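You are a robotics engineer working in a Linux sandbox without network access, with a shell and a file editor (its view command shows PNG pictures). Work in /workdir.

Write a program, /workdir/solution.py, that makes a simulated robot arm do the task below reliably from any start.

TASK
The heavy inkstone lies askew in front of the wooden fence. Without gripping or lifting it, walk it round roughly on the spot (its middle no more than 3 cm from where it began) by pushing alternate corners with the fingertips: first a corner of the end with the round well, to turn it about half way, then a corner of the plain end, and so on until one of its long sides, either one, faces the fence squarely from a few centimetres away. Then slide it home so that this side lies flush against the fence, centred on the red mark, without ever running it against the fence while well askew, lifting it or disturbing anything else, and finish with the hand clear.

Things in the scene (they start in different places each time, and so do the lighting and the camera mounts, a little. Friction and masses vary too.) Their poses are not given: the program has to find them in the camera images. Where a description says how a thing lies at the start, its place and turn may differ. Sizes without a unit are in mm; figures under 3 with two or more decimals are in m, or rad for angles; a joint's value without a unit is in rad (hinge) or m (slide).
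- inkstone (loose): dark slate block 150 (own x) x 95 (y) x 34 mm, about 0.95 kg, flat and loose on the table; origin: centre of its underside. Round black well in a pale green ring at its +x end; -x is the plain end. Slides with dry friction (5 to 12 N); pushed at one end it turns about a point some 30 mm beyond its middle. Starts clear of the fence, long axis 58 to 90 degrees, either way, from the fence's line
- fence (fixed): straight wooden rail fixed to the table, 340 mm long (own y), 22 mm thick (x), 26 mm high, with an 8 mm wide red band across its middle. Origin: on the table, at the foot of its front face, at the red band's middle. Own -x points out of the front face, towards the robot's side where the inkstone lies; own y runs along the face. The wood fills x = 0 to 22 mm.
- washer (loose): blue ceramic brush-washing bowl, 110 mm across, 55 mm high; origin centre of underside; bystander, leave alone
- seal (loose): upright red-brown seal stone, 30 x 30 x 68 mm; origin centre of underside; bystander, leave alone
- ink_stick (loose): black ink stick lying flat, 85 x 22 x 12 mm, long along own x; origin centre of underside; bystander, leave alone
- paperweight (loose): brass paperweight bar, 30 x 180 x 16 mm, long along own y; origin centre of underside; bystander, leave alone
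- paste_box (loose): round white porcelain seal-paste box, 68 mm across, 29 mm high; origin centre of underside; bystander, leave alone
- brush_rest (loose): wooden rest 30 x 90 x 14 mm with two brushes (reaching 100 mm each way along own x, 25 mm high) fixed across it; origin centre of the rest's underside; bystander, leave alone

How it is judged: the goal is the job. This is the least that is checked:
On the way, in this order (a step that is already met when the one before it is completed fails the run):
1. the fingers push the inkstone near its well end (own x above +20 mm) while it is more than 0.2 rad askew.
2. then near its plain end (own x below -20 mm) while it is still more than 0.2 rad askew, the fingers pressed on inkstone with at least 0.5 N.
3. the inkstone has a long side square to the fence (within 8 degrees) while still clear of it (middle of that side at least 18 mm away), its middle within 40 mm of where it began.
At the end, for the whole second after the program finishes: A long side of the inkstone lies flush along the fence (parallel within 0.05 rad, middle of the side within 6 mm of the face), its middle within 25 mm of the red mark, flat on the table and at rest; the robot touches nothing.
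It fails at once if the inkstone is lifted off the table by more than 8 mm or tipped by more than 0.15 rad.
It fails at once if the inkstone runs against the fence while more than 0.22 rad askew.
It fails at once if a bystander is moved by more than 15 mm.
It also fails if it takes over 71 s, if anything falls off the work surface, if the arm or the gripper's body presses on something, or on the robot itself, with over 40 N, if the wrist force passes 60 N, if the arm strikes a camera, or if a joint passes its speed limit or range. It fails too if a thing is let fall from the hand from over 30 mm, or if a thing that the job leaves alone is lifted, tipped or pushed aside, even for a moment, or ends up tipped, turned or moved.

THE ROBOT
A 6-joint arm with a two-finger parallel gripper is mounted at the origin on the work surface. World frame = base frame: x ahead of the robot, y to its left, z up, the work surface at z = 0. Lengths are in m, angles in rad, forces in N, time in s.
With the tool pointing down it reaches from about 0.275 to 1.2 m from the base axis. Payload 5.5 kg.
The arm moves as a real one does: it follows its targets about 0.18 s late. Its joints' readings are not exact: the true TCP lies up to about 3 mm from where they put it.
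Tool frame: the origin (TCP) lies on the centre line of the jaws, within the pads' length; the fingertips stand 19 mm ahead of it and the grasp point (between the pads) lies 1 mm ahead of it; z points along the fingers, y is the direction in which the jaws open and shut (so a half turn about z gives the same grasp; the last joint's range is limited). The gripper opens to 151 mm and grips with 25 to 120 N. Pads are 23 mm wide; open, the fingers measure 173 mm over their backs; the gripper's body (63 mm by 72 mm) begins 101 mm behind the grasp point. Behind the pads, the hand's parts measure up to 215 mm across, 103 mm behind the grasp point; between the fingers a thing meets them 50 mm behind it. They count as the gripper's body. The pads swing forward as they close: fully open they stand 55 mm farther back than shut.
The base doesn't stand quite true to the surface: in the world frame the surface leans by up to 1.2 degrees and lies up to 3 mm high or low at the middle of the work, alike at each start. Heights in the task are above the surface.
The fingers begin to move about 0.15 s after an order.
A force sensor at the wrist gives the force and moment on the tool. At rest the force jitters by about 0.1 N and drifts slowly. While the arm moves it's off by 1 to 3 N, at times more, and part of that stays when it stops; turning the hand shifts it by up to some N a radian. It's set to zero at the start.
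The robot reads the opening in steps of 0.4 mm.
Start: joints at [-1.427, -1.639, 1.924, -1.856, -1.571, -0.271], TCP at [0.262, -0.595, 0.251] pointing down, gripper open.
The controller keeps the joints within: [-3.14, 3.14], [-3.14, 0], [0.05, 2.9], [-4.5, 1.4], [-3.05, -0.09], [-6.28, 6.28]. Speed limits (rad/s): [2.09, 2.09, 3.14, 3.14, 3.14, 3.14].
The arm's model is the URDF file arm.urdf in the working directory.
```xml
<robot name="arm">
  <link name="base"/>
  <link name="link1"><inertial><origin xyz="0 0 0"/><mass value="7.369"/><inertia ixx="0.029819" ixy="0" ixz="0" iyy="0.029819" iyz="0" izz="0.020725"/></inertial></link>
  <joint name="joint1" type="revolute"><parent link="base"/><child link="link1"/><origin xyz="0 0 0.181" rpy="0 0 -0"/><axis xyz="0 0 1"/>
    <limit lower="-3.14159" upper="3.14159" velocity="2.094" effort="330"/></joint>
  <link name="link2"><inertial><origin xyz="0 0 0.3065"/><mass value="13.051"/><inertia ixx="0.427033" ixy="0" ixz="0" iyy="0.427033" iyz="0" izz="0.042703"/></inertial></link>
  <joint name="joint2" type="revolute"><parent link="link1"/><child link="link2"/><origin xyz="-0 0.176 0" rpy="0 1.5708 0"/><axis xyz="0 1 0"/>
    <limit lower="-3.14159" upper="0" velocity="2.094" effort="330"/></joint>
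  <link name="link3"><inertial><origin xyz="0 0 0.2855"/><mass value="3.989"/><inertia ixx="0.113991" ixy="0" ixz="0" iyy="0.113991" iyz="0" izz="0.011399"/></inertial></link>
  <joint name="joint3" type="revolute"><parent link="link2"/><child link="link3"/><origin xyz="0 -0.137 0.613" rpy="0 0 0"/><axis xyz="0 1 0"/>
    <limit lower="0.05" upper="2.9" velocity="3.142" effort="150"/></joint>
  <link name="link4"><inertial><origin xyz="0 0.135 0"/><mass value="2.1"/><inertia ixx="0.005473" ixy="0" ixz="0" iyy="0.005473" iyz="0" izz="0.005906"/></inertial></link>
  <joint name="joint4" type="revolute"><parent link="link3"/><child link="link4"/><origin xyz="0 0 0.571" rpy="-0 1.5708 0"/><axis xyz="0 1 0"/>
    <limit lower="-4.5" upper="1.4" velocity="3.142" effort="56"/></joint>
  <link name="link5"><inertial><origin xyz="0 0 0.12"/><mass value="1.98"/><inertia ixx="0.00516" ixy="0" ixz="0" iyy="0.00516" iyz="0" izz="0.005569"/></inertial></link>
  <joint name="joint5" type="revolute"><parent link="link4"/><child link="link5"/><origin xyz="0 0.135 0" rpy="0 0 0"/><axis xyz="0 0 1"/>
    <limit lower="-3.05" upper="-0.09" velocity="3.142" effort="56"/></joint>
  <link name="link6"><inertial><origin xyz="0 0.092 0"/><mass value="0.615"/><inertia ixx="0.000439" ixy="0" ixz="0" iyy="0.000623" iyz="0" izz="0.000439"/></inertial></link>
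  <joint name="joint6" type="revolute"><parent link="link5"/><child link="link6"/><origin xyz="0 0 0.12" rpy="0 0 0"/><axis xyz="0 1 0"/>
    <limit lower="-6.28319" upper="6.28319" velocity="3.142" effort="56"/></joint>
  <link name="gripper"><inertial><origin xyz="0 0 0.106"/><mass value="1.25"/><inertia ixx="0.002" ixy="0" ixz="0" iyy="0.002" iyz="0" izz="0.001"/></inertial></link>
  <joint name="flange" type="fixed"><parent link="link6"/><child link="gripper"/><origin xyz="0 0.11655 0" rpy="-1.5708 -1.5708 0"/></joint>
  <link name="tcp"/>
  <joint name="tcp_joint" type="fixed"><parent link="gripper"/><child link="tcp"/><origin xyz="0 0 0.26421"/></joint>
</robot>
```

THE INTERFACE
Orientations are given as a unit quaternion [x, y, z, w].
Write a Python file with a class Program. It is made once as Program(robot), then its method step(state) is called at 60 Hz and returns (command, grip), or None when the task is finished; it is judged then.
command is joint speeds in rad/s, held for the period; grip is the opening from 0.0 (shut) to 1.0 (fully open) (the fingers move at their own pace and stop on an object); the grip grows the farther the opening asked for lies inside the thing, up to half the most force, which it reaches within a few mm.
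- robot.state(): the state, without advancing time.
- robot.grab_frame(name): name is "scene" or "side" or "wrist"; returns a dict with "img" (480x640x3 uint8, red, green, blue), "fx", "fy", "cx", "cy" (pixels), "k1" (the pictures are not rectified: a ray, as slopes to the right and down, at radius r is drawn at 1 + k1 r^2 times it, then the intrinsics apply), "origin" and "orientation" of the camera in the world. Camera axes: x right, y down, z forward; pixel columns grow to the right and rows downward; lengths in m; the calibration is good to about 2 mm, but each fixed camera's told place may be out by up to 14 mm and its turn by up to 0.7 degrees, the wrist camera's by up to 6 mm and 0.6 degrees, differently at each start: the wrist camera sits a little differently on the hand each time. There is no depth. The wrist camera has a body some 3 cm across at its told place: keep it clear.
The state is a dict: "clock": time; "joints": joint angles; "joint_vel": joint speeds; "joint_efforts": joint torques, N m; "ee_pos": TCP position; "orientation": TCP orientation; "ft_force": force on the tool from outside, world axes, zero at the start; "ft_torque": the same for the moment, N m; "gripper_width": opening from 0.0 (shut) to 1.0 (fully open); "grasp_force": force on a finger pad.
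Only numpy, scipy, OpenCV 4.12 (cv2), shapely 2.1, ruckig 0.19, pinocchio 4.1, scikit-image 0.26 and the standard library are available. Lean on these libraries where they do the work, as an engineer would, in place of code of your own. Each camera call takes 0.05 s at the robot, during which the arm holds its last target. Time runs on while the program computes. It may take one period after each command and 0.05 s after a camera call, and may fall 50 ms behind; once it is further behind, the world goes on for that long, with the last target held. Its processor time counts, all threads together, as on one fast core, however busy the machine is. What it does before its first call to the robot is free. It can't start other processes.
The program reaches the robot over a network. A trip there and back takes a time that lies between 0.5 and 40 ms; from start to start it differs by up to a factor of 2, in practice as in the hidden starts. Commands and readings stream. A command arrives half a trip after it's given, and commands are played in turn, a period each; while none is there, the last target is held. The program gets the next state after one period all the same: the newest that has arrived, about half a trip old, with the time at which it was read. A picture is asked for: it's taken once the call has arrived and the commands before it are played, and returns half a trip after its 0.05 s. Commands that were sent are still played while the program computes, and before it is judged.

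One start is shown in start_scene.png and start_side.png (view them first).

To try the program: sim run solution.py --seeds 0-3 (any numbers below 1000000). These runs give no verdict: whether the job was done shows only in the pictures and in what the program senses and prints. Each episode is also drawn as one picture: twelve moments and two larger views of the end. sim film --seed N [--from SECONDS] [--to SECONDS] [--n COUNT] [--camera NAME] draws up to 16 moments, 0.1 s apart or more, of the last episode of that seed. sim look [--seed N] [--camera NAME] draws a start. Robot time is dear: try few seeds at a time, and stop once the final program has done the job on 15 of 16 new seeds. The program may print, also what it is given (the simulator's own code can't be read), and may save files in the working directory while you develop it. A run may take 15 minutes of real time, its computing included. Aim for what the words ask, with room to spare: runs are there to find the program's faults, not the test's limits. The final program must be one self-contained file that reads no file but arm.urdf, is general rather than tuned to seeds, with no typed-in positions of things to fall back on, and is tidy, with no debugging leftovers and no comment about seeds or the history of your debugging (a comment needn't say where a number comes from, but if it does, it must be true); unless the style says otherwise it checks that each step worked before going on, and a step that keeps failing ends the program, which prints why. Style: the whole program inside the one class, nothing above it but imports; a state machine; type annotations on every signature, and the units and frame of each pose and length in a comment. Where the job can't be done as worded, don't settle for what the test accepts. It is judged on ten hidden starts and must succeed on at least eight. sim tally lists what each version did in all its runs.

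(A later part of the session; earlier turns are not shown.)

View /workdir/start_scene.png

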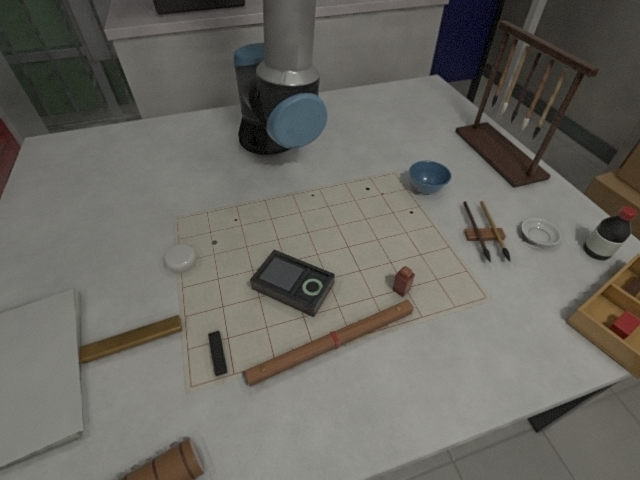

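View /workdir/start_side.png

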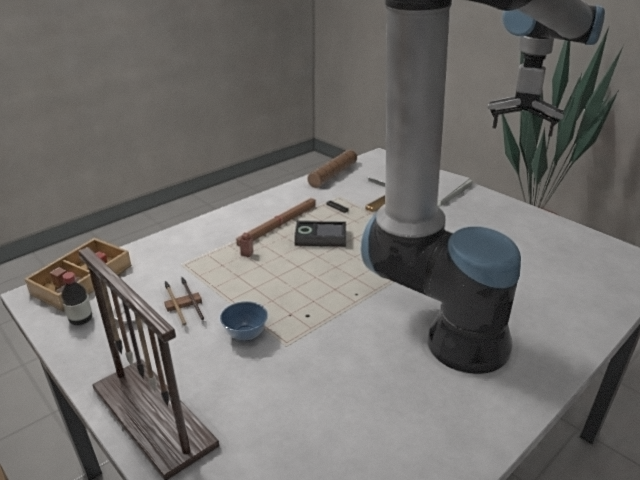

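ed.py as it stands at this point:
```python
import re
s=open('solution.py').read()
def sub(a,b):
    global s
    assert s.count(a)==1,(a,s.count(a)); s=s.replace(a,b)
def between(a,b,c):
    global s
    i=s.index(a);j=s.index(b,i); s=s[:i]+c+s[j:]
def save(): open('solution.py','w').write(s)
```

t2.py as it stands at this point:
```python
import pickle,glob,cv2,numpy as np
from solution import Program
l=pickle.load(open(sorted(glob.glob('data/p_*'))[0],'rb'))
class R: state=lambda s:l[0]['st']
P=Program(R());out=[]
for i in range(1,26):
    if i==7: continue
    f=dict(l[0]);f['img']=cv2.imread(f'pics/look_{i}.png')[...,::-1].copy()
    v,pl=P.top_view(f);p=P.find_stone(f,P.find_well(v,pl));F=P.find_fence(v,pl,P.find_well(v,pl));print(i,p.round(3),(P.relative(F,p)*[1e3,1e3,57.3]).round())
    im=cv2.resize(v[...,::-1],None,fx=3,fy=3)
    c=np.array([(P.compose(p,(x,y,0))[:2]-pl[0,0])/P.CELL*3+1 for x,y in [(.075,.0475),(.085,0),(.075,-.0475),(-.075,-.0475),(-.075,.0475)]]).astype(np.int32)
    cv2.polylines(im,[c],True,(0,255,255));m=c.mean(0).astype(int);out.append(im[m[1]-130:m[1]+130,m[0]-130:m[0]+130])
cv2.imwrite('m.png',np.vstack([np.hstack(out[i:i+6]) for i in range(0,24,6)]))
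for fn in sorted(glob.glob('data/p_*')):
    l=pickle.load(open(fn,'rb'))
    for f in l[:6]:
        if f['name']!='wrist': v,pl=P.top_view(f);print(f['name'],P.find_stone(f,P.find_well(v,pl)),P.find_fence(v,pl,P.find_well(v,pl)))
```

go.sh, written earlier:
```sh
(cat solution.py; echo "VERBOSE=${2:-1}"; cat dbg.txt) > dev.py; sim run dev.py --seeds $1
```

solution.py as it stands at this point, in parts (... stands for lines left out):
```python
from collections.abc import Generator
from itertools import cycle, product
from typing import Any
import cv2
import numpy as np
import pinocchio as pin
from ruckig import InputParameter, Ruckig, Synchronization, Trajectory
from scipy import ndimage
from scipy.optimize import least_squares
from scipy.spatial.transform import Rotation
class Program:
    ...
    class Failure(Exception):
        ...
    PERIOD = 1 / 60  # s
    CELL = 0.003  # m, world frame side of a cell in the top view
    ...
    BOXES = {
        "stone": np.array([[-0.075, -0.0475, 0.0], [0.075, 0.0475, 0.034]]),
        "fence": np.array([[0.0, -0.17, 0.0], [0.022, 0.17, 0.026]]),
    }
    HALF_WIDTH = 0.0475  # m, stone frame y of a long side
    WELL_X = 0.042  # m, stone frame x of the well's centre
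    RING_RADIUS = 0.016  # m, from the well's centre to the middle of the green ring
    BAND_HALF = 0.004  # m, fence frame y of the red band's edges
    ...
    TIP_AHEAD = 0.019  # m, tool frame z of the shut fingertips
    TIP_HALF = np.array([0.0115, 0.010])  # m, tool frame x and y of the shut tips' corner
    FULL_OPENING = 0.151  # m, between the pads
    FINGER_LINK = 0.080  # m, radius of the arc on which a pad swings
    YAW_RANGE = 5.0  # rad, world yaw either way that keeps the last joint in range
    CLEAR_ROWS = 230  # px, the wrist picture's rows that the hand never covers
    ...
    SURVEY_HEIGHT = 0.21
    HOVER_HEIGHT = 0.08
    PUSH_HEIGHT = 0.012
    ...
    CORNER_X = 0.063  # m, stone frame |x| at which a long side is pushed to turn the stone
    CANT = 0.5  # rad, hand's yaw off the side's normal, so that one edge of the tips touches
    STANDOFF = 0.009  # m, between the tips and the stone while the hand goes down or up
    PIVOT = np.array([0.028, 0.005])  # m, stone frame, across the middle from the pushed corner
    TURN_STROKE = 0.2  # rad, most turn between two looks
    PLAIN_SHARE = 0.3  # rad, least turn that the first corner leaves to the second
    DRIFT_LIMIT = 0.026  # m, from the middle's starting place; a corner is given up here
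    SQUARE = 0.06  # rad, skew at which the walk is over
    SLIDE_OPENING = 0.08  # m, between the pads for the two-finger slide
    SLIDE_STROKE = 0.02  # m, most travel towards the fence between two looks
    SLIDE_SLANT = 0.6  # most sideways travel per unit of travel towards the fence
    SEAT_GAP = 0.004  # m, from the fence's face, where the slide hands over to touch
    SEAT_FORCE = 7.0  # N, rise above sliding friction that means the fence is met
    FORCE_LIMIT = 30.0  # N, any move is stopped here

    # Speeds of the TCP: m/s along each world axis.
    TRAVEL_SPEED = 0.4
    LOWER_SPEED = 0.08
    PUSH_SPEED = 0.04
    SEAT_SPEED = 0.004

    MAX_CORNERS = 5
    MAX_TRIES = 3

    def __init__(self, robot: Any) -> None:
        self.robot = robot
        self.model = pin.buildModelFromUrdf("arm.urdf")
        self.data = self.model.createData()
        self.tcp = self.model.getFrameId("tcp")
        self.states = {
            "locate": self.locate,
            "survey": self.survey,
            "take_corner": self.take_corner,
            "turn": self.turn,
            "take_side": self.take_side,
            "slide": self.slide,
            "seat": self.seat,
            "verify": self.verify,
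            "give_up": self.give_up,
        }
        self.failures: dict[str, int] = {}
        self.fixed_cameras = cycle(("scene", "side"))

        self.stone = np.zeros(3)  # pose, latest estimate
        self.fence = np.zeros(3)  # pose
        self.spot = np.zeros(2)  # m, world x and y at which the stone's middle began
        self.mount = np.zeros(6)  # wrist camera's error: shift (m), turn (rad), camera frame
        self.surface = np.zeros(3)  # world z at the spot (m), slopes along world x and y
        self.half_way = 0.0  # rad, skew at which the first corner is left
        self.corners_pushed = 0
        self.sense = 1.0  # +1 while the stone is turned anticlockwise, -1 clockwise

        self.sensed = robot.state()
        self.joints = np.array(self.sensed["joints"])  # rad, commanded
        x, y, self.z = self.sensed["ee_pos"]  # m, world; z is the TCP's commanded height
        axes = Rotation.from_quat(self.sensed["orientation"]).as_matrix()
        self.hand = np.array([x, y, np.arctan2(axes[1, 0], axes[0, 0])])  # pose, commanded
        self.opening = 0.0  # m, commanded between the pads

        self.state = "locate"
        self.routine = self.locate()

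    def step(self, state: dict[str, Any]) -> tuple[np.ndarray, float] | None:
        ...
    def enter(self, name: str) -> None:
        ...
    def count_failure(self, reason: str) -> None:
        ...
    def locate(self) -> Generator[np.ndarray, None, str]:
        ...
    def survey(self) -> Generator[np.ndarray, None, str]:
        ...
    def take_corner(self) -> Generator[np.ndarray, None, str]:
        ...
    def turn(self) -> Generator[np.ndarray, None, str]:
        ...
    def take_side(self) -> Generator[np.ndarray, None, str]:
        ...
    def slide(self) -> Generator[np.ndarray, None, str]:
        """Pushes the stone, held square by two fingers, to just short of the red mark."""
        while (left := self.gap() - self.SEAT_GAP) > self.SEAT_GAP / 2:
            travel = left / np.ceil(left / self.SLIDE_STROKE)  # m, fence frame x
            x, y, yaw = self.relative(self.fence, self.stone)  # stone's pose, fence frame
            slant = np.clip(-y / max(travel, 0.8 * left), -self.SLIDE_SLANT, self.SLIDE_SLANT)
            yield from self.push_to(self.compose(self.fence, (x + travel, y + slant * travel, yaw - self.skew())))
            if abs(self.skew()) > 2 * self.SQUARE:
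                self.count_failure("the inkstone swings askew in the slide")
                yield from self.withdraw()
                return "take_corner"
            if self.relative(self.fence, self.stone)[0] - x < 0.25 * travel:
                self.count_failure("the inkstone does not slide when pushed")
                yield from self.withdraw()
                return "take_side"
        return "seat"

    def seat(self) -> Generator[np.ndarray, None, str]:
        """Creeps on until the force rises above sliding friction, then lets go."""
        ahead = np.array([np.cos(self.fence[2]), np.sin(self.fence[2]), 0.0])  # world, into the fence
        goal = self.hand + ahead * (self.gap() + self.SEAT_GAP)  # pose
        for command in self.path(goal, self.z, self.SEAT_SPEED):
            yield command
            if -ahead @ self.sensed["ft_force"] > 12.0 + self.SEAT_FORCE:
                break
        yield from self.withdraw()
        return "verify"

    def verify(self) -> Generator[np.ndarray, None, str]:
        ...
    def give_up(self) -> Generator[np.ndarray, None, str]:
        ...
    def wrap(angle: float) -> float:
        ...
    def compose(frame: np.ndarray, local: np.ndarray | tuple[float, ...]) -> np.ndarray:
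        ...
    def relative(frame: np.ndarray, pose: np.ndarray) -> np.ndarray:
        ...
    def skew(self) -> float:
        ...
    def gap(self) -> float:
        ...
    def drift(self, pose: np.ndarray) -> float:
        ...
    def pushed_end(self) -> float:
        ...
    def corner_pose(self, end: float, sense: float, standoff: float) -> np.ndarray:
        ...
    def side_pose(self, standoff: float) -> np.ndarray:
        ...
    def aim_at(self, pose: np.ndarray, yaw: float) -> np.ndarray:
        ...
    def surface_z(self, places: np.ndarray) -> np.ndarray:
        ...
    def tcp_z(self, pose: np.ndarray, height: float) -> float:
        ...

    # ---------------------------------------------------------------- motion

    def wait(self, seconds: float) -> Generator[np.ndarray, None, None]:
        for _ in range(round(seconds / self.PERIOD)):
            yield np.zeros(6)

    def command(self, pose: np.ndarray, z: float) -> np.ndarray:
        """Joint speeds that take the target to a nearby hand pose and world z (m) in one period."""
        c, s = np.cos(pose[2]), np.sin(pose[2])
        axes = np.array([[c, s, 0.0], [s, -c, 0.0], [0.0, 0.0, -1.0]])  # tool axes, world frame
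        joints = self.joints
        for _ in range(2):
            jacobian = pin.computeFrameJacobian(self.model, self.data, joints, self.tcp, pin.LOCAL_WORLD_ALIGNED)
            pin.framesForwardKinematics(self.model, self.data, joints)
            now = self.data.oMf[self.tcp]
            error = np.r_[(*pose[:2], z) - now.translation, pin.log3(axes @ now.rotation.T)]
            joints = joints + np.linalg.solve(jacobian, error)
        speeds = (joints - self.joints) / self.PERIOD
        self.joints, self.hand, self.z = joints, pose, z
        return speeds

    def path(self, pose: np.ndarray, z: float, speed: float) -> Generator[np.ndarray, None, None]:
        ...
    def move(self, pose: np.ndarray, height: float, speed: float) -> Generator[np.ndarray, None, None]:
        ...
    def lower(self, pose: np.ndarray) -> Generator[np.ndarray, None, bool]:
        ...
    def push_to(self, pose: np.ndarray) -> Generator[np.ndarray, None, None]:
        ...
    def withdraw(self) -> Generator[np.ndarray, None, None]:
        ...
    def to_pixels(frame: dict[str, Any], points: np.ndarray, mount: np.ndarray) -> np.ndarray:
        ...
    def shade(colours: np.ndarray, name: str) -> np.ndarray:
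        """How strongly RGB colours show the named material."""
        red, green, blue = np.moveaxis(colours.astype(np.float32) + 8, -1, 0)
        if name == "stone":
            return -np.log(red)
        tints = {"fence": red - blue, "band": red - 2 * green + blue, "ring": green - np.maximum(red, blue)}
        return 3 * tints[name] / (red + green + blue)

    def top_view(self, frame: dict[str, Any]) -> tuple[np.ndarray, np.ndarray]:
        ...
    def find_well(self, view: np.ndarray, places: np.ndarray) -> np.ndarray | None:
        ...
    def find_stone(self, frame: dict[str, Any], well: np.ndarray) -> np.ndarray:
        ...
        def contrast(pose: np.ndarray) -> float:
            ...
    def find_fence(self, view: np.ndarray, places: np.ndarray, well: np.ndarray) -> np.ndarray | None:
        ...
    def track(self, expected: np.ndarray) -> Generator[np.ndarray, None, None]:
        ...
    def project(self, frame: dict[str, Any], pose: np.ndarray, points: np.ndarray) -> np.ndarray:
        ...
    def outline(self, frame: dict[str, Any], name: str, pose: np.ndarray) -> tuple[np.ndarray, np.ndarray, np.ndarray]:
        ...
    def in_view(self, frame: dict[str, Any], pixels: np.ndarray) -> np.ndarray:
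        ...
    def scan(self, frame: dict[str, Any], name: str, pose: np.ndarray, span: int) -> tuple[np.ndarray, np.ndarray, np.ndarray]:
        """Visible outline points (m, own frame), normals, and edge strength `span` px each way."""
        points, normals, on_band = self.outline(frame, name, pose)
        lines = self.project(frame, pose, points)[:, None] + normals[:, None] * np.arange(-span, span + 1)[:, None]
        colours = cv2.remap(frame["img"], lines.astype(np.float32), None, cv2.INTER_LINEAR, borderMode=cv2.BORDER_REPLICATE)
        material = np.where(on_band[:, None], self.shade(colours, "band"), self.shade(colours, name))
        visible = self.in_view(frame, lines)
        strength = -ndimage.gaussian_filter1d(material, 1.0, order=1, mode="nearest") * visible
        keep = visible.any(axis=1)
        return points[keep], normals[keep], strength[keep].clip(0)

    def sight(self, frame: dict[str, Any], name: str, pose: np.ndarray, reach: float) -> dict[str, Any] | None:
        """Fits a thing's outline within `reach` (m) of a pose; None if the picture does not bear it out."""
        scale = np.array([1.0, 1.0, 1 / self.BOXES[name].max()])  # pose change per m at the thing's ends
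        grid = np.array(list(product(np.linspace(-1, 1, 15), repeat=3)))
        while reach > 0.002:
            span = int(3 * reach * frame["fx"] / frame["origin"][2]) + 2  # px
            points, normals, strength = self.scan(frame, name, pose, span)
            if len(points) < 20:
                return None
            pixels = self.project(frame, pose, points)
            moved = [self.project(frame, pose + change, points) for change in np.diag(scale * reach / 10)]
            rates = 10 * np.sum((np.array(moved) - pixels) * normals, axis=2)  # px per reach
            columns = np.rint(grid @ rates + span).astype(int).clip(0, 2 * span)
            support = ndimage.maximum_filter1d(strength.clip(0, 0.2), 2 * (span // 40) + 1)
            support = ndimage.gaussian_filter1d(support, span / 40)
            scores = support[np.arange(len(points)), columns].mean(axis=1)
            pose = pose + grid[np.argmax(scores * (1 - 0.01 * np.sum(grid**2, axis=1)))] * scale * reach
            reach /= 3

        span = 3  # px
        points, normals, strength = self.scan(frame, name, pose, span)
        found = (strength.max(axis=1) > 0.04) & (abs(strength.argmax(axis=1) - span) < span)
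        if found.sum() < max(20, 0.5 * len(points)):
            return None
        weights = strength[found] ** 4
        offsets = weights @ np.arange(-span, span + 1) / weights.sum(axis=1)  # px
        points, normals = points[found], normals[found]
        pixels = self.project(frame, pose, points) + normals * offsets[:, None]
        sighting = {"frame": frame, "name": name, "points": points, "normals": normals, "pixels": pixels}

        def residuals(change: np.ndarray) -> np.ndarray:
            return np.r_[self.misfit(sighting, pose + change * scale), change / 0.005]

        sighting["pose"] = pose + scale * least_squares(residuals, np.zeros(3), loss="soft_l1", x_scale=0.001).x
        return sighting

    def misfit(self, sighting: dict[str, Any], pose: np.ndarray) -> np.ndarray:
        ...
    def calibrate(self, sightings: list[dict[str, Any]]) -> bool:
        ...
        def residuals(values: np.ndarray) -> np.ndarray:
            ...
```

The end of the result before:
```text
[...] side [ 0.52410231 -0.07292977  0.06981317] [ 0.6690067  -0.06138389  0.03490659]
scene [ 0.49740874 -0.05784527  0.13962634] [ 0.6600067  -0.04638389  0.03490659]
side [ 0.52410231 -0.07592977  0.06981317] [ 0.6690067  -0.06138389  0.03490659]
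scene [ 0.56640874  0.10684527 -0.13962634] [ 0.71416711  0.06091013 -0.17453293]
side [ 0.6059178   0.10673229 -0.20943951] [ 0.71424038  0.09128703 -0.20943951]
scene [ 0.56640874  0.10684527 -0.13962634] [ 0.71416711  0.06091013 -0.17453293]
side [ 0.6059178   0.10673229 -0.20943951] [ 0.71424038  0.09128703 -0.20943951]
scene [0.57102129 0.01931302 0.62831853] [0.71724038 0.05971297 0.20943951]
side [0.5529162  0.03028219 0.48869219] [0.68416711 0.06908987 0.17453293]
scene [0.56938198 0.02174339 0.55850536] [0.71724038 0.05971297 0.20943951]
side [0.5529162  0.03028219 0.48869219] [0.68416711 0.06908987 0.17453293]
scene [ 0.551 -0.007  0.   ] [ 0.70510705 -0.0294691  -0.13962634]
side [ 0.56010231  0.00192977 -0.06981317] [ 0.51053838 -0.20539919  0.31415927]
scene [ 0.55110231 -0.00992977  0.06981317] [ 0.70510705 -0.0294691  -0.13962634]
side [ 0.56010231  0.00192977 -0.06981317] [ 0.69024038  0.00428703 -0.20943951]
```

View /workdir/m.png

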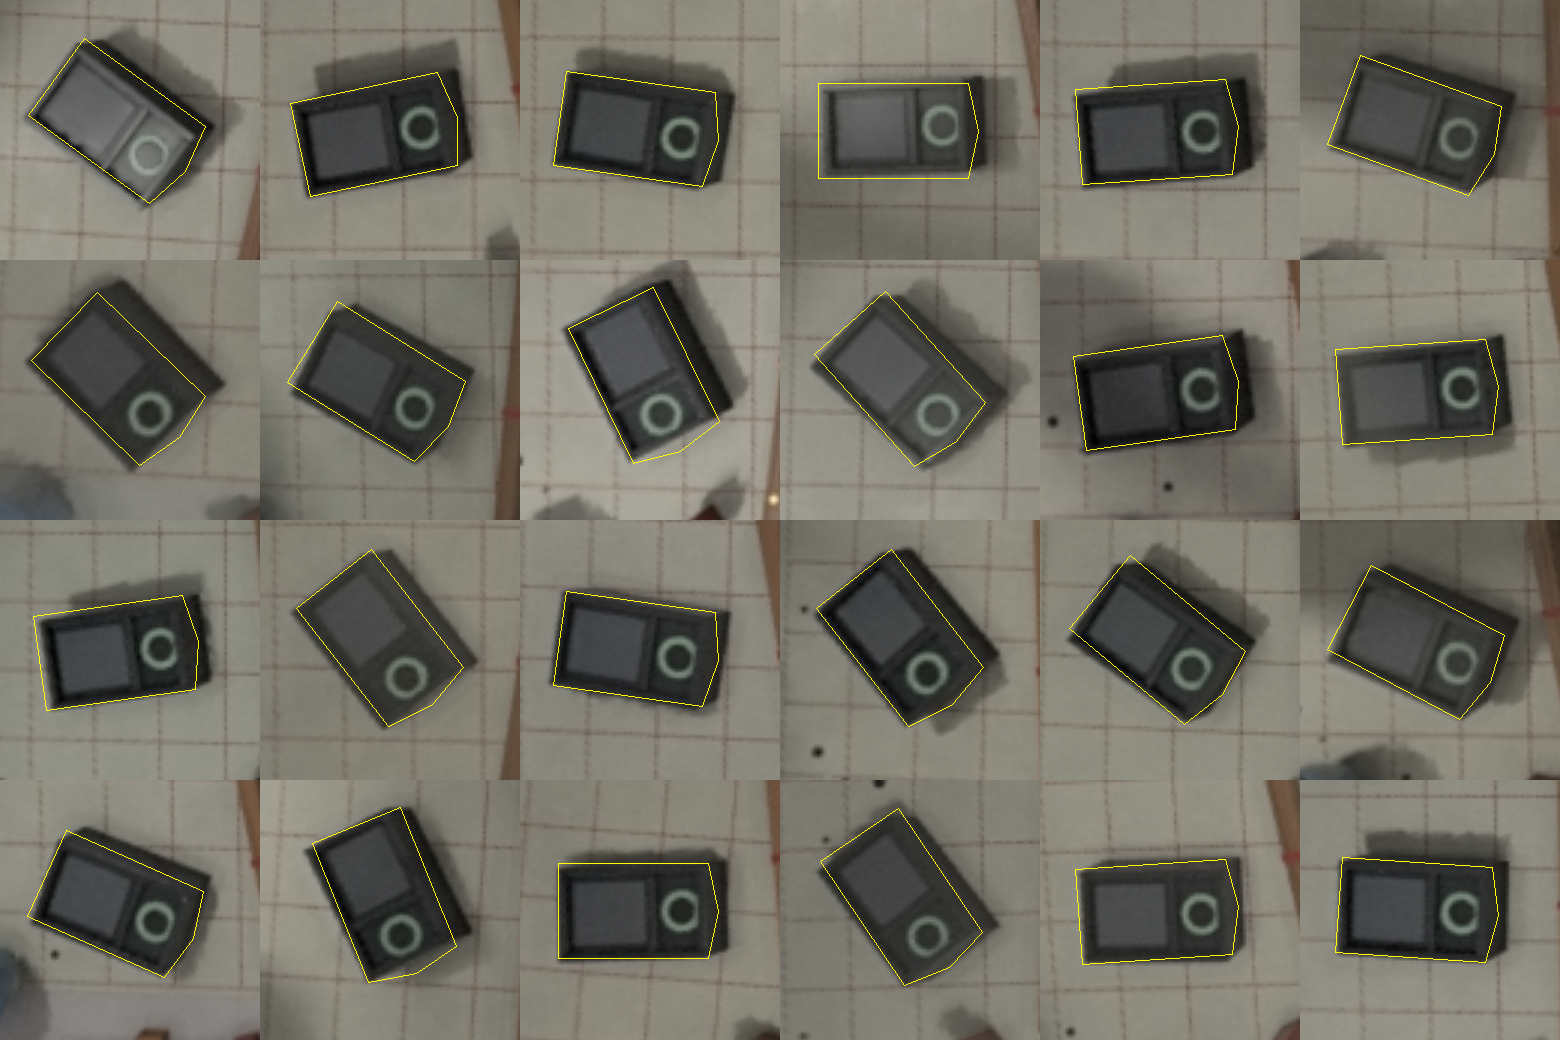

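```bash
cd /workdir; sh go.sh 2
```

```text
seed 2: ran (48.43 s, 0.38 s of it while the program computed)
  peaks (forces smoothed over 0.04 s; joint_speed as a share of its limit): {'wrist_N': 34.43, 'joint_speed': 0.6}
  printed:
    cal True [-0.003  -0.0028 -0.0006  0.0048 -0.0017 -0.0002] [0.0001 0.0139 0.0039] [0.608 0.098] [0.43, 0.39, 0.39, 0.45]
    9.6 take_corner rel [-142.7   17.5    0.6] err [-0.   0.1 -0. ] hand [ 59.8 -71.4 118.7] drift 0.1 F [-0.1 -0.3  0.2] 77
    12.3 turn rel [-141.8   24.    10.1] err [ 0.6  0.8 -1.6] hand [ 60.9 -61.5 120.3] drift 6.5 F [-1.1 -1.5  0.6] 57
    13.3 turn rel [-141.8   29.5   18. ] err [ 0.7  1.  -0.9] hand [ 61.1 -61.5 121.2] drift 12.1 F [-1.1 -1.3  0.6] 57
    14.3 turn rel [-142.5   35.1   26.2] err [ 0.8  1.  -0.9] hand [ 61.4 -61.5 122.1] drift 17.7 F [-1.1 -1.4  0.7] 58
    15.3 turn rel [-144.2   40.8   34.8] err [ 0.8  1.  -1. ] hand [ 61.7 -61.5 123.1] drift 23.5 F [-1.5 -1.3  0.9] 59
    19.2 take_corner rel [-144.2   41.5   34.9] err [0.4 0.5 0.1] hand [-60.   71.  -61.5] drift 24.1 F [ 0.   0.1 -0. ] 79
    22.0 turn rel [-135.6   30.    44.2] err [-0.8 -8.9 -1.7] hand [-61.1  69.4 -59.6] drift 14.3 F [ 0.9  0.8 -0. ] 48
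    23.1 turn rel [-131.7   24.6   55.1] err [-0.6 -0.8 -0.5] hand [-61.1  69.7 -59.1] drift 13.1 F [1.  1.1 0.2] 49
    24.2 turn rel [-128.2   21.1   63.3] err [-0.5 -0.5 -0.5] hand [-61.2  69.7 -58.6] drift 14.9 F [1.2 1.3 0.2] 52
    25.2 turn rel [-132.    20.7   71.7] err [-0.5  7.7 -0.5] hand [-61.2  61.4 -58.1] drift 11.1 F [ 1.1  1.2 -0. ] 55
    26.2 turn rel [-118.7   16.5   80.1] err [-0.9 -9.4 -0.7] hand [-61.2  70.  -57.4] drift 23.9 F [0.6 1.5 0.1] 48
    30.0 take_corner rel [-126.7   17.9   80. ] err [ 0.   8.1 -0.1] hand [ 59.9 -79.3 118.8] drift 15.9 F [-0.6  0.3 -0.1] 74
    32.7 turn rel [-132.1   20.    88.7] err [ 0.8  0.7 -1.3] hand [ 60.4 -61.6 120. ] drift 10.8 F [-0.8 -1.  -0.5] 55
    36.9 take_side rel [-132.6   19.8   88.8] err [-0.1  0.5  0.1] hand [  0.3  67.5 -90.1] drift 10.3 F [ 0.1 -0.1 -0. ] 111
    39.4 slide rel [-118.5   15.9   89.8] err [ 1.   2.1 -0.2] hand [ -1.1  58.9 -89.8] drift 24.2 F [1.  3.7 3. ] 68
    40.4 slide rel [-101.7   10.9   90. ] err [-0.  0.  0.] hand [ -1.1  58.9 -89.8] drift 41.4 F [1.  3.5 2.4] 67
    41.4 slide rel [-85.    6.3  90. ] err [-0. -0. -0.] hand [ -1.1  58.9 -89.8] drift 58.7 F [0.9 3.5 2. ] 66
    42.4 slide rel [-68.2   2.4  90. ] err [-0. -0. -0.] hand [ -1.1  58.9 -89.8] drift 75.9 F [0.7 3.4 2. ] 68
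    43.4 slide rel [-51.6  -0.   90. ] err [-0.   0.1 -0. ] hand [ -1.1  58.9 -89.8] drift 92.7 F [0.3 3.4 1.6] 67
    47.1 verify rel [-47.2  -0.8  89.9] err [-0.8 -4.3 -0.1] hand [ 22.6  54.4 -89.9] drift 97.1 F [ 0.2 -0.2  0.1] 112
    The inkstone is home: gap -0.3 mm, skew -0.003 rad, -0.8 mm off the mark
    log 1.0306-0.1474 corners 3 maxdrift 23.9 start [-0.1427  0.0175  0.0103]
seed 2 drawn, picture: /workdir/pics/film_7_2.png
1 run
```

```bash
cd /workdir; cat > show.py <<'E'
import pickle,sys,cv2,numpy as np
d=pickle.load(open(f'data/r_{sys.argv[1]}.pkl','rb'));ims=[]
for i,s in enumerate(d['sights']):
    im=s['f']['img'][:300,:,::-1].copy()
    if s['r']:
        for p in s['r']['pixels']: cv2.circle(im,tuple(np.rint(p).astype(int).tolist()),1,(0,255,0),-1)
    cv2.putText(im,f"{i} {s['state']}",(5,290),0,.6,(0,0,255),2);ims.append(im)
while len(ims)%3: ims.append(ims[0]*0)
g=np.full((300,1920,3),255,np.uint8);T=np.array([t[0] for t in d['trace']]);F=np.array([t[2] for t in d['trace']])
for v in range(-10,40,5): cv2.line(g,(0,240-v*6),(1920,240-v*6),(200,200,200))
for y,c in ((np.hypot(F[:,0],F[:,1]),(0,0,255)),(F[:,2],(255,0,0))): cv2.polylines(g,[np.c_[T/T[-1]*1919,240-y*6].astype(np.int32)],False,c)
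cv2.imwrite('m.png',np.vstack([np.hstack(ims[i:i+3]) for i in range(0,len(ims),3)]+[g]))
if len(sys.argv)>2:
  for t in [t for t in d['trace'] if t[1]=='seat'][::3]: print(round(t[0],2),t[2].round(1),(t[3]*1e3).round(2),(t[4][:2]*1e3).round(2))
E
python3 show.py 1.0306-0.1474 1
```

View /workdir/m.png

```text
43.35 [-3.3  1.   1.6] [602.92  73.89  20.48] [603.44  73.71]
43.46 [-3.3  1.3  1.5] [603.02  73.86  20.48] [603.6   73.69]
43.51 [-3.4  1.1  1.7] [603.04  73.85  20.48] [603.8   73.65]
43.56 [-3.6  1.   1.8] [603.09  73.84  20.48] [604.    73.61]
43.61 [-3.4  1.   1.8] [603.18  73.82  20.48] [604.2   73.57]
43.66 [-3.5  0.9  1.9] [603.3   73.79  20.48] [604.4   73.53]
43.71 [-3.6  1.   2. ] [603.46  73.76  20.48] [604.6  73.5]
43.76 [-3.5  0.8  2. ] [603.64  73.72  20.48] [604.8   73.46]
43.81 [-3.3  0.9  2. ] [603.82  73.68  20.49] [605.    73.42]
43.86 [-3.4  0.8  1.9] [604.01  73.64  20.49] [605.2   73.38]
43.91 [-3.4  0.7  1.9] [604.2   73.6   20.49] [605.4   73.35]
43.96 [-3.4  0.6  1.8] [604.4   73.56  20.49] [605.6   73.31]
44.01 [-3.5  0.4  2. ] [604.6   73.52  20.49] [605.8   73.27]
44.06 [-3.7  0.7  2.2] [604.8   73.49  20.49] [606.    73.23]
44.11 [-3.3  0.7  2.1] [605.    73.45  20.49] [606.2  73.2]
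44.16 [-3.5  0.6  1.9] [605.2   73.41  20.5 ] [606.4   73.16]
44.21 [-3.7  0.5  1.9] [605.4   73.37  20.5 ] [606.6   73.12]
44.26 [-3.6  0.8  2.1] [605.6   73.33  20.5 ] [606.8   73.08]
44.31 [-3.8  0.6  2.2] [605.81  73.29  20.5 ] [607.    73.05]
44.36 [-5.6  1.   3.7] [606.    73.26  20.5 ] [607.2   73.01]
44.41 [-8.9  1.4  7.7] [606.05  73.26  20.46] [607.4   72.97]
44.46 [-11.8   1.7  11. ] [606.1   73.25  20.44] [607.6   72.93]
44.51 [-14.9   2.   14.4] [606.15  73.24  20.43] [607.8  72.9]
44.56 [-18.1   2.2  17.7] [606.19  73.23  20.42] [608.    72.86]
44.61 [-21.    2.4  21.2] [606.24  73.22  20.41] [607.87  72.88]
44.66 [-24.    3.   24.4] [606.28  73.22  20.39] [607.    73.04]
44.71 [-24.6   2.9  25.3] [606.28  73.22  20.39] [605.05  73.4 ]
44.76 [-19.1   2.4  19.5] [606.2   73.23  20.42] [602.63  73.85]
44.81 [-6.1  1.   4.9] [605.98  73.29  20.48] [600.51  74.24]
44.86 [ 0.3 -0.1  0.2] [605.5   73.37  20.64] [599.38  74.45]
44.91 [-0.2 -0.5 -0. ] [604.26  73.58  20.71] [599.15  74.49]
44.96 [-0.5 -0.4 -0.3] [602.75  73.86  20.68] [599.15  74.49]
45.01 [-0.5 -0.4 -0.5] [601.49  74.1   20.66] [599.15  74.49]
45.06 [-0.1 -0.1 -0. ] [600.61  74.25  20.65] [599.15  74.49]
45.11 [-0.   0.3 -0.1] [600.05  74.34  20.66] [599.15  74.49]
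45.16 [-0.   0.3 -0. ] [599.7   74.4   20.67] [599.15  74.49]
45.21 [-0.3  0.  -0.1] [599.45  74.44  20.81] [599.15  74.49]
45.26 [-0.5 -0.4 -0.4] [599.24  74.47  21.32] [599.15  74.49]
45.31 [-0.2  0.4 -1.3] [599.09  74.49  22.66] [599.15  74.49]
45.36 [-0.1  0.6 -1.3] [598.96  74.51  25.26] [599.15  74.49]
45.41 [-0.6  0.6 -1. ] [598.9   74.52  29.39] [599.15  74.49]
45.46 [-0.1  0.6 -1. ] [598.92  74.51  35.06] [599.15  74.49]
45.51 [-0.6 -0.3 -1.9] [599.02  74.5   42.01] [599.15  74.49]
45.56 [ 0.4 -1.2 -0.8] [599.18  74.48  49.81] [599.15  74.49]
45.61 [-0.9 -1.3 -0.5] [599.35  74.46  57.9 ] [599.15  74.49]
45.66 [-0.2 -0.5  0.7] [599.5   74.44  65.65] [599.15  74.49]
45.71 [ 0.  -0.   1.5] [599.62  74.42  72.45] [599.15  74.49]
45.76 [-0.7  0.2  0.3] [599.67  74.42  77.89] [599.15  74.49]
```

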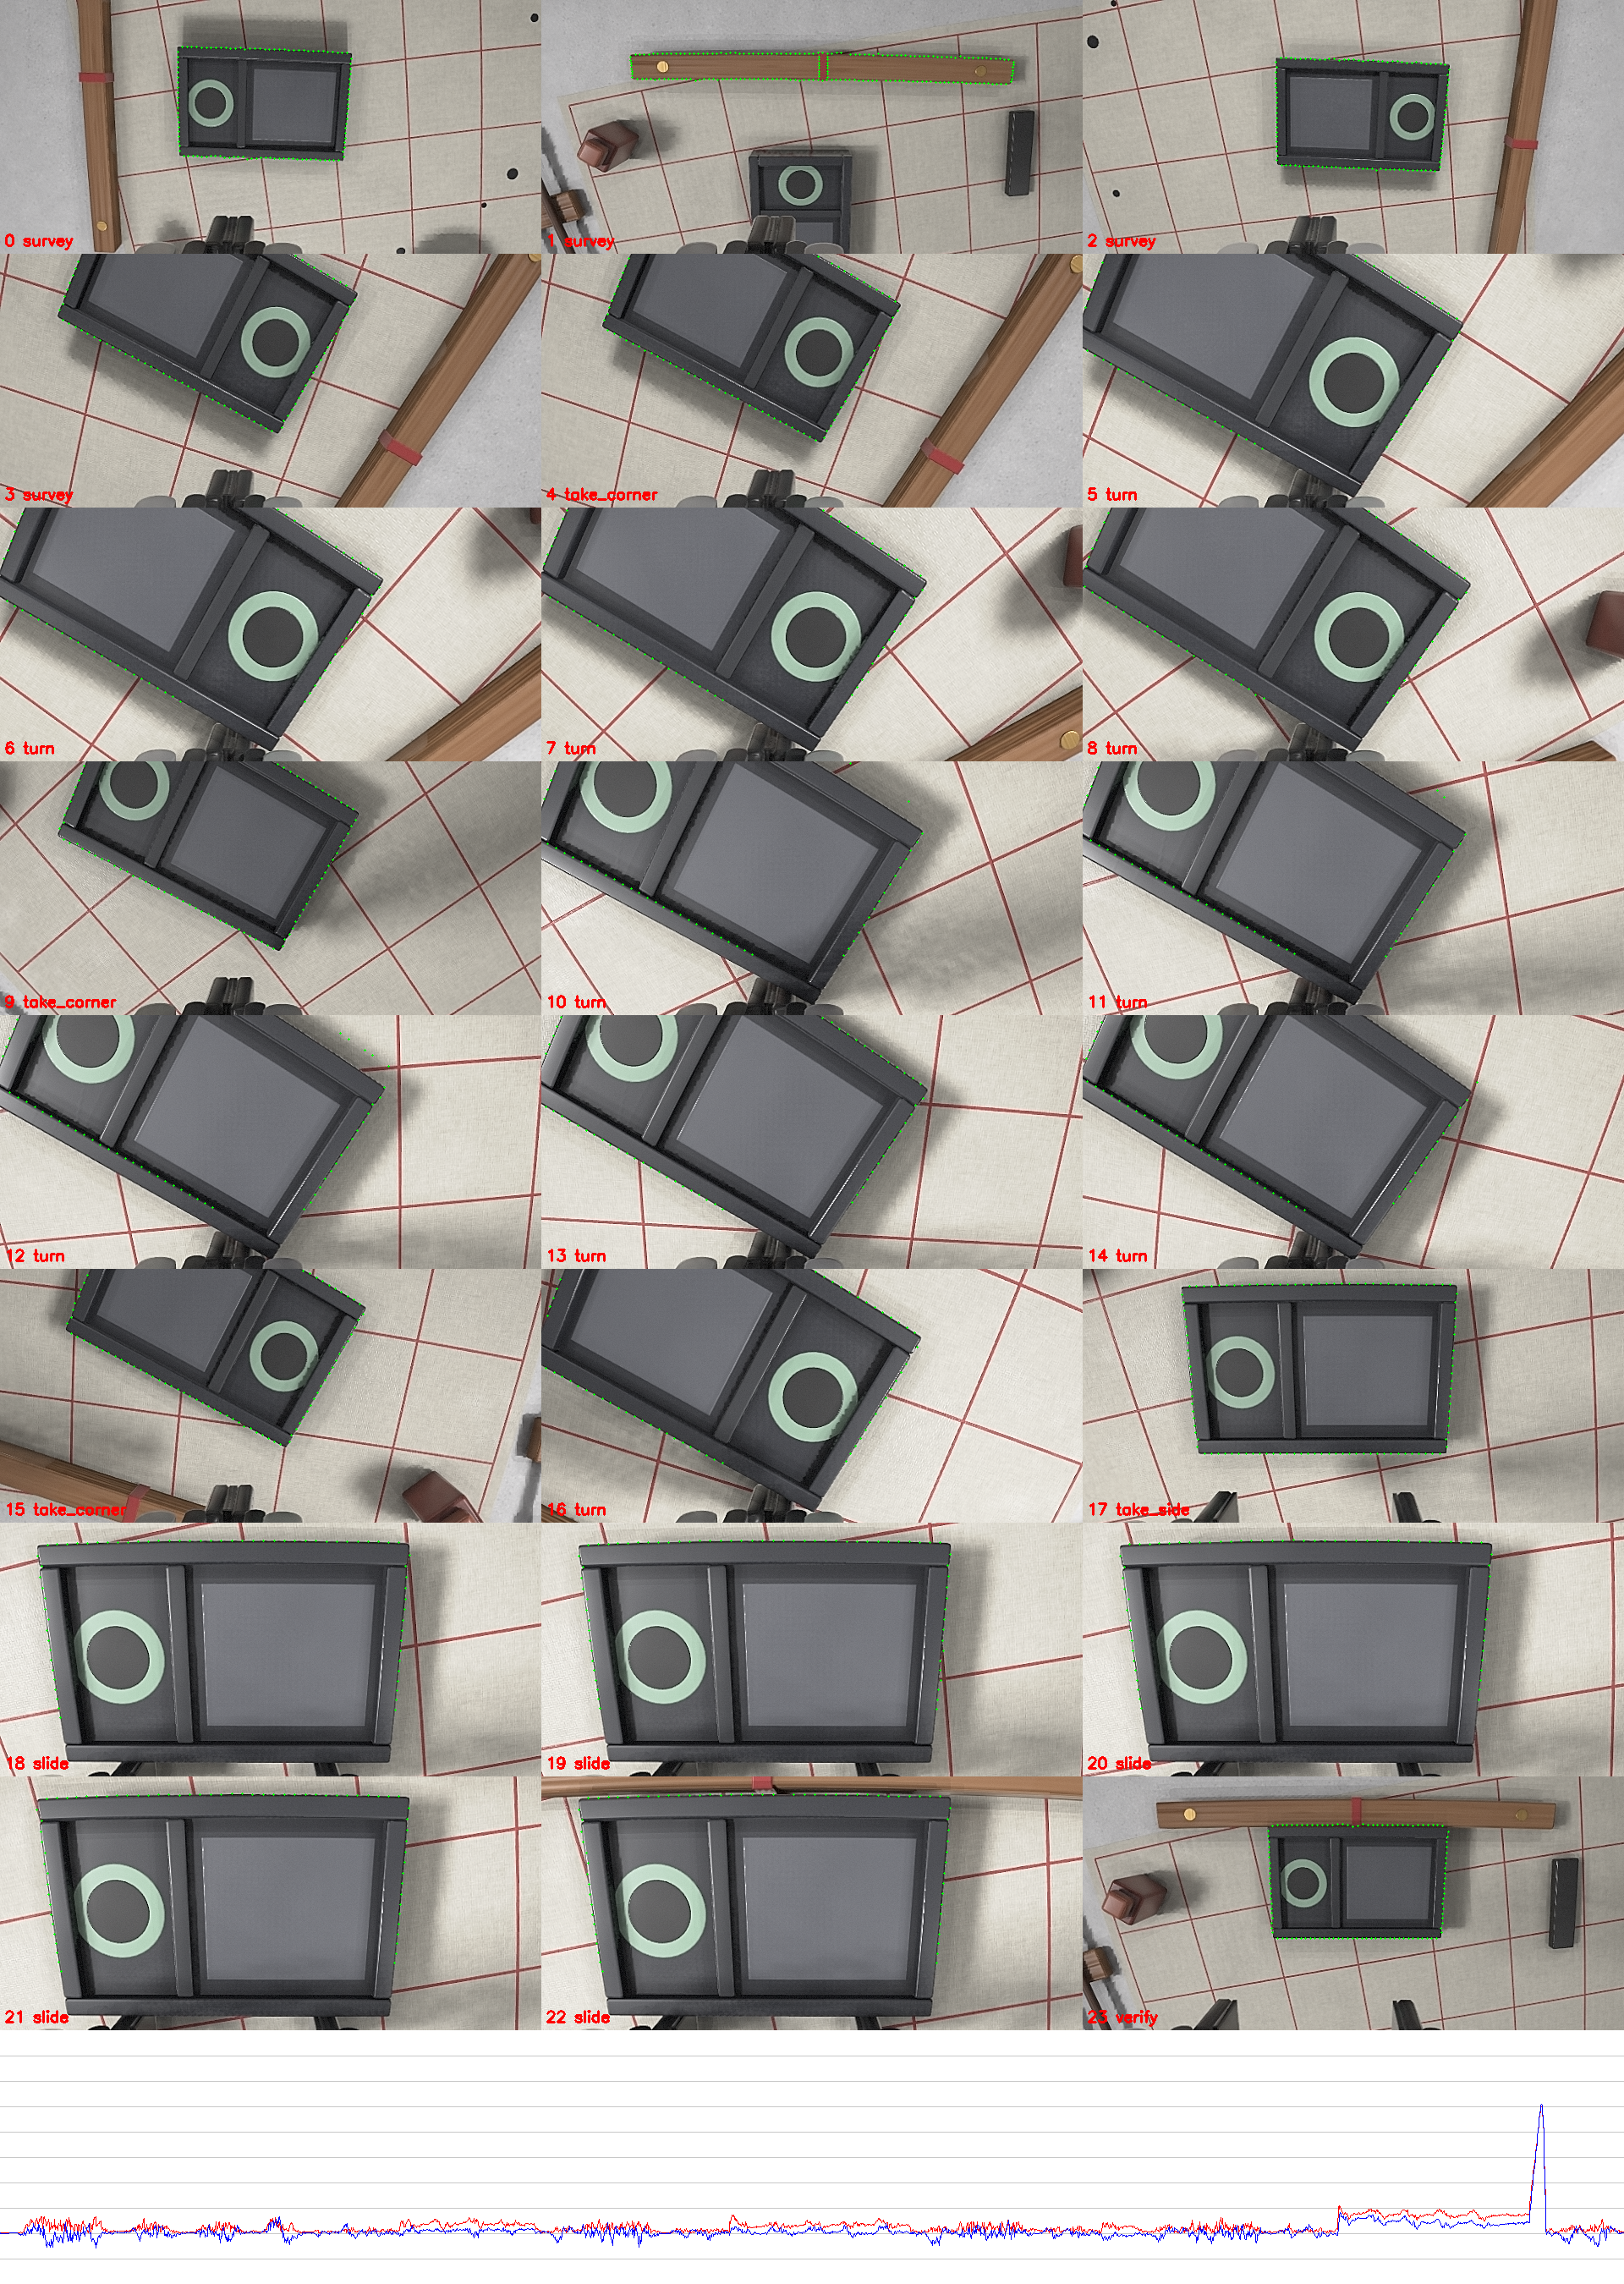

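```bash
cd /workdir; python3 - <<'E'
from ed import *
sub("return -np.log(red)","return -red / 128")
sub("        keep = visible.any(axis=1)\n","        strength -= ndimage.grey_opening(strength.clip(0), (1, 9))  # drops shadows' soft edges\n        keep = visible.any(axis=1)\n")
sub("strength.clip(0, 0.2), 2 * (span // 40) + 1)","strength.clip(0, 0.3), 2 * (span // 30) + 1)")
sub("        span = 3  # px\n","        span = 4  # px\n")
sub("strength.max(axis=1) > 0.04","strength.max(axis=1) > 0.02")
sub("> 12.0 + self.SEAT_FORCE","> self.friction + self.SEAT_FORCE")
sub('-ahead @ self.sensed["ft_force"]','self.thrust()')
sub("SEAT_FORCE = 7.0","SEAT_FORCE = 4.0")
sub("SEAT_SPEED = 0.004","SEAT_SPEED = 0.003")
sub("            if abs(self.skew()) > 2 * self.SQUARE","            self.friction = max(self.friction, self.thrust())\n            if abs(self.skew()) > 2 * self.SQUARE")
sub("        self.corners_pushed = 0\n","        self.friction = 0.0  # N, most thrust felt in the slide\n        self.corners_pushed = 0\n")
sub("    def command(",'''    def thrust(self) -> float:
        """Force (N) with which the hand pushes along the tool's x axis."""
        return float(-np.dot(self.sensed["ft_force"][:2], (np.cos(self.hand[2]), np.sin(self.hand[2]))))

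    def command(''')
save()
E
cat > stress.py <<'E'
import pickle,glob,sys,numpy as np
from solution import Program
np.set_printoptions(precision=1,suppress=True)
rng=np.random.default_rng(0);n=bad=0
for fn in sorted(glob.glob('data/r_*')):
    d=pickle.load(open(fn,'rb'))
    class R: state=lambda s:d['frames'][0]['st']
    P=Program(R())
    for i,s in enumerate(d['sights']):
        P.mount,P.surface,P.spot=s['mount'],s['surface'],s['spot']
        r=P.sight(s['f'],s['name'],s['guess'],s['reach'])
        if r is None: print(fn,i,'NONE');continue
        k=np.array([1e3,1e3,57.3])
        if s['r'] and abs((r['pose']-s['r']['pose'])*k).max()>1: print(fn,i,'changed',(r['pose']-s['r']['pose'])*k)
        for j in range(int(sys.argv[1])):
            g=rng.uniform(-1,1,3)*s['reach']*.8*[1,1,(10 if s['reach']<.02 else 6) if s['name']=='stone' else 2]
            q=P.sight(s['f'],s['name'],r['pose']+g,s['reach']);n+=1
            if q is None or abs((q['pose']-r['pose'])*k).max()>1.5: bad+=1;print(fn,i,s['state'],s['name'],g*k,None if q is None else (q['pose']-r['pose'])*k)
print(n,bad)
E
python3 stress.py 10; python3 t2.py | head -24
(cat solution.py; echo VERBOSE=0; cat dbg.txt; cat <<'E'
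    CORNER_X=0.065
    def turn(s):
        for py in (.005,.005,.012,.012,.02,.02,-.004,-.004,-.012,-.012):
            b=s.stone;pv=np.array([-.036,py*s.sense]);e=s.compose(s.compose(b,(*pv,.12*s.sense)),(*-pv,0))
            yield from s.push_to(e)
            d=s.relative((b+s.stone)/2,s.stone);print(py,'pivot',(np.array([-d[1],d[0]])/d[2]*1e3).round(1),'ang',round(2*d[2],3),'edge',s.relative(s.stone,s.compose(s.hand,(*s.TIP_HALF*(1,-s.sense),0))),s.relative(np.array([0,0,s.stone[2]]),s.sensed['ft_force']+[0,0,s.stone[2]]).round(1))
        return 'give_up'
E
) > exp.py; sim run exp.py --seeds 3-4
```

```text
data/r_1.0306-0.1474.pkl 1 survey fence [ 21.9 -15.3   0.8] [ -4.7 -25.   -0. ]
data/r_1.0306-0.1474.pkl 1 survey fence [-23.3  18.6   1.8] [ 7.8 41.4 -0. ]
data/r_1.0306-0.1474.pkl 1 survey fence [ 16.6 -15.1  -2.9] [ -4.7 -24.9  -0. ]
data/r_1.0306-0.1474.pkl 10 changed [-4.5  6.8  0.2]
data/r_1.0306-0.1474.pkl 10 turn stone [-0.2  6.4 -3.8] [-6.9 -4.5 -0. ]
data/r_1.0306-0.1474.pkl 11 changed [-5.9  5.8  0.1]
data/r_1.0306-0.1474.pkl 12 changed [-6.6  5.   0.1]
data/r_1.0306-0.1474.pkl 14 changed [-7.9  3.  -0.2]
data/r_1.0306-0.1474.pkl 14 turn stone [ 0.3 -0.6 -2. ] [2.9 7.6 0. ]
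240 5
1 [0.583 0.004 0.628] [-153.   -9.   22.]
2 [ 0.573  0.101 -0.209] [-153.   20.   -2.]
3 [ 0.497 -0.058  0.14 ] [-163.   -6.    6.]
4 [ 0.593 -0.04   0.   ] [-147.   -3.   10.]
5 [ 0.5   -0.004 -0.07 ] [-172.  -13.    2.]
6 [0.536 0.066 0.349] [-137.   10.   22.]
8 [0.44  0.198 0.768] [-163.   37.   48.]
9 [0.587 0.094 0.559] [-132.  -13.   26.]
10 [0.506 0.069 1.117] [-143.   35.   58.]
11 [ 0.559 -0.056  0.838] [-155.  -31.   56.]
12 [ 0.491  0.143 -0.14 ] [-168.   35.    4.]
13 [ 0.503  0.017 -0.07 ] [-158.  -27.    8.]
14 [ 0.515  0.029 -0.14 ] [-158.   36.   -2.]
15 [0.495 0.02  0.908] [-143.    3.   42.]
16 [ 0.521 -0.043  0.14 ] [-148.  -28.   18.]
17 [0.456 0.053 0.908] [-149.  -36.   54.]
18 [ 0.538 -0.038  0.628] [-158.  -10.   38.]
19 [0.511 0.111 0.489] [-138.    9.   38.]
20 [0.567 0.174 0.419] [-148.   13.   36.]
21 [ 0.511 -0.046  1.187] [-148.  -31.   64.]
22 [ 0.515 -0.025  0.07 ] [-150.   37.   10.]
23 [ 0.471 -0.099  0.977] [-146.   40.   54.]
24 [ 0.623  0.119 -0.07 ] [-142.   20.   10.]
25 [0.53 0.02 0.07] [-154.    3.    6.]
seed 3: ran (23.22 s, 0.38 s of it while the program computed)
  peaks (forces smoothed over 0.04 s; joint_speed as a share of its limit): {'wrist_N': 2.41, 'joint_speed': 0.65}
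  printed:
    cal True [-0.0025  0.0008  0.0012  0.0045  0.0068 -0.0036] [0.0008 0.012  0.003 ] [ 0.539 -0.052] [0.37, 0.69, 0.4, 0.56]
    0.005 pivot [-43.    4.2] ang 0.111 edge [ 0.0655 -0.0474  2.0796] [-1.  -1.6 -0.3]
    0.005 pivot [-39.4   6.9] ang 0.116 edge [ 0.0655 -0.0474  2.0835] [-0.9 -1.4 -0.1]
    0.012 pivot [-36.2  11.4] ang 0.12 edge [ 0.0655 -0.0474  2.0838] [-1.  -1.6  0.3]
    0.012 pivot [-35.6  12.2] ang 0.121 edge [ 0.0655 -0.0474  2.0832] [-1.3 -1.5  0.3]
    0.02 pivot [-31.6  16.7] ang 0.125 edge [ 0.0656 -0.0474  2.078 ] [-1.4 -1.7  0.5]
    0.02 pivot [-31.2  17.9] ang 0.126 edge [ 0.0655 -0.0474  2.0724] [-1.5 -1.6  0.5]
    -0.004 pivot [-44.1   0.2] ang 0.111 edge [ 0.0654 -0.0473  2.0817] [-0.3 -1.9  0.1]
    -0.004 pivot [-44.8  -0.4] ang 0.111 edge [ 0.0653 -0.0474  2.0908] [-0.5 -2.3  0.4]
    -0.012 pivot [-50.3  -7.3] ang 0.105 edge [ 0.0652 -0.0474  2.1053] [-0.3 -2.1  0.2]
    -0.012 pivot [-50.9  -8.1] ang 0.105 edge [ 0.0653 -0.0474  2.1204] [-0.2 -2.   0.1]
    log 1.0324-0.1611 corners 0 maxdrift 42.2 start [-0.1573 -0.0055  0.1279]
seed 4: ran (23.35 s, 0.38 s of it while the program computed)
  peaks (forces smoothed over 0.04 s; joint_speed as a share of its limit): {'wrist_N': 2.32, 'joint_speed': 0.62}
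  printed:
    cal True [ 0.      0.0032 -0.0007  0.0069 -0.0012  0.0007] [-0.0015 -0.0008  0.0082] [ 0.593 -0.007] [0.43, 0.57, 0.89, 1.5]
    0.005 pivot [-44.1   5.5] ang 0.108 edge [ 0.0655 -0.0471  2.0831] [-0.3 -1.3  0.7]
    0.005 pivot [-38.9   6.3] ang 0.117 edge [ 0.0655 -0.0471  2.0863] [-0.3 -1.4  1.1]
    0.012 pivot [-36.2  11.6] ang 0.12 edge [ 0.0656 -0.0471  2.0867] [-0.5 -1.2  1.1]
    0.012 pivot [-36.   11.3] ang 0.12 edge [ 0.0657 -0.0471  2.0865] [-0.5 -1.1  0.8]
    0.02 pivot [-31.8  16.7] ang 0.125 edge [ 0.0658 -0.0472  2.0814] [-0.7 -1.2  0.5]
    0.02 pivot [-31.4  16.2] ang 0.127 edge [ 0.0658 -0.0473  2.0746] [-0.4 -1.4  0.2]
    -0.004 pivot [-49.6  83.4] ang 0.109 edge [ 0.0567 -0.0472  2.0856] [ 0.6 -1.2 -0.9]
    -0.004 pivot [-51.7  -1.6] ang 0.104 edge [ 0.0571 -0.0472  2.1021] [ 0.3 -1.2 -1.3]
    -0.012 pivot [-57.3  -2.9] ang 0.098 edge [ 0.0568 -0.0472  2.1239] [ 0.6 -1.3 -1.5]
    -0.012 pivot [-52.4 -95.8] ang 0.099 edge [ 0.0658 -0.0473  2.1449] [ 0.5 -1.4 -1.3]
    log 1.0291-0.1385 corners 0 maxdrift 44.3 start [-0.1413 -0.0097  0.1389]
seed 3 drawn, picture: /workdir/pics/film_9_3.png
seed 4 drawn, picture: /workdir/pics/film_9_4.png
2 run
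```

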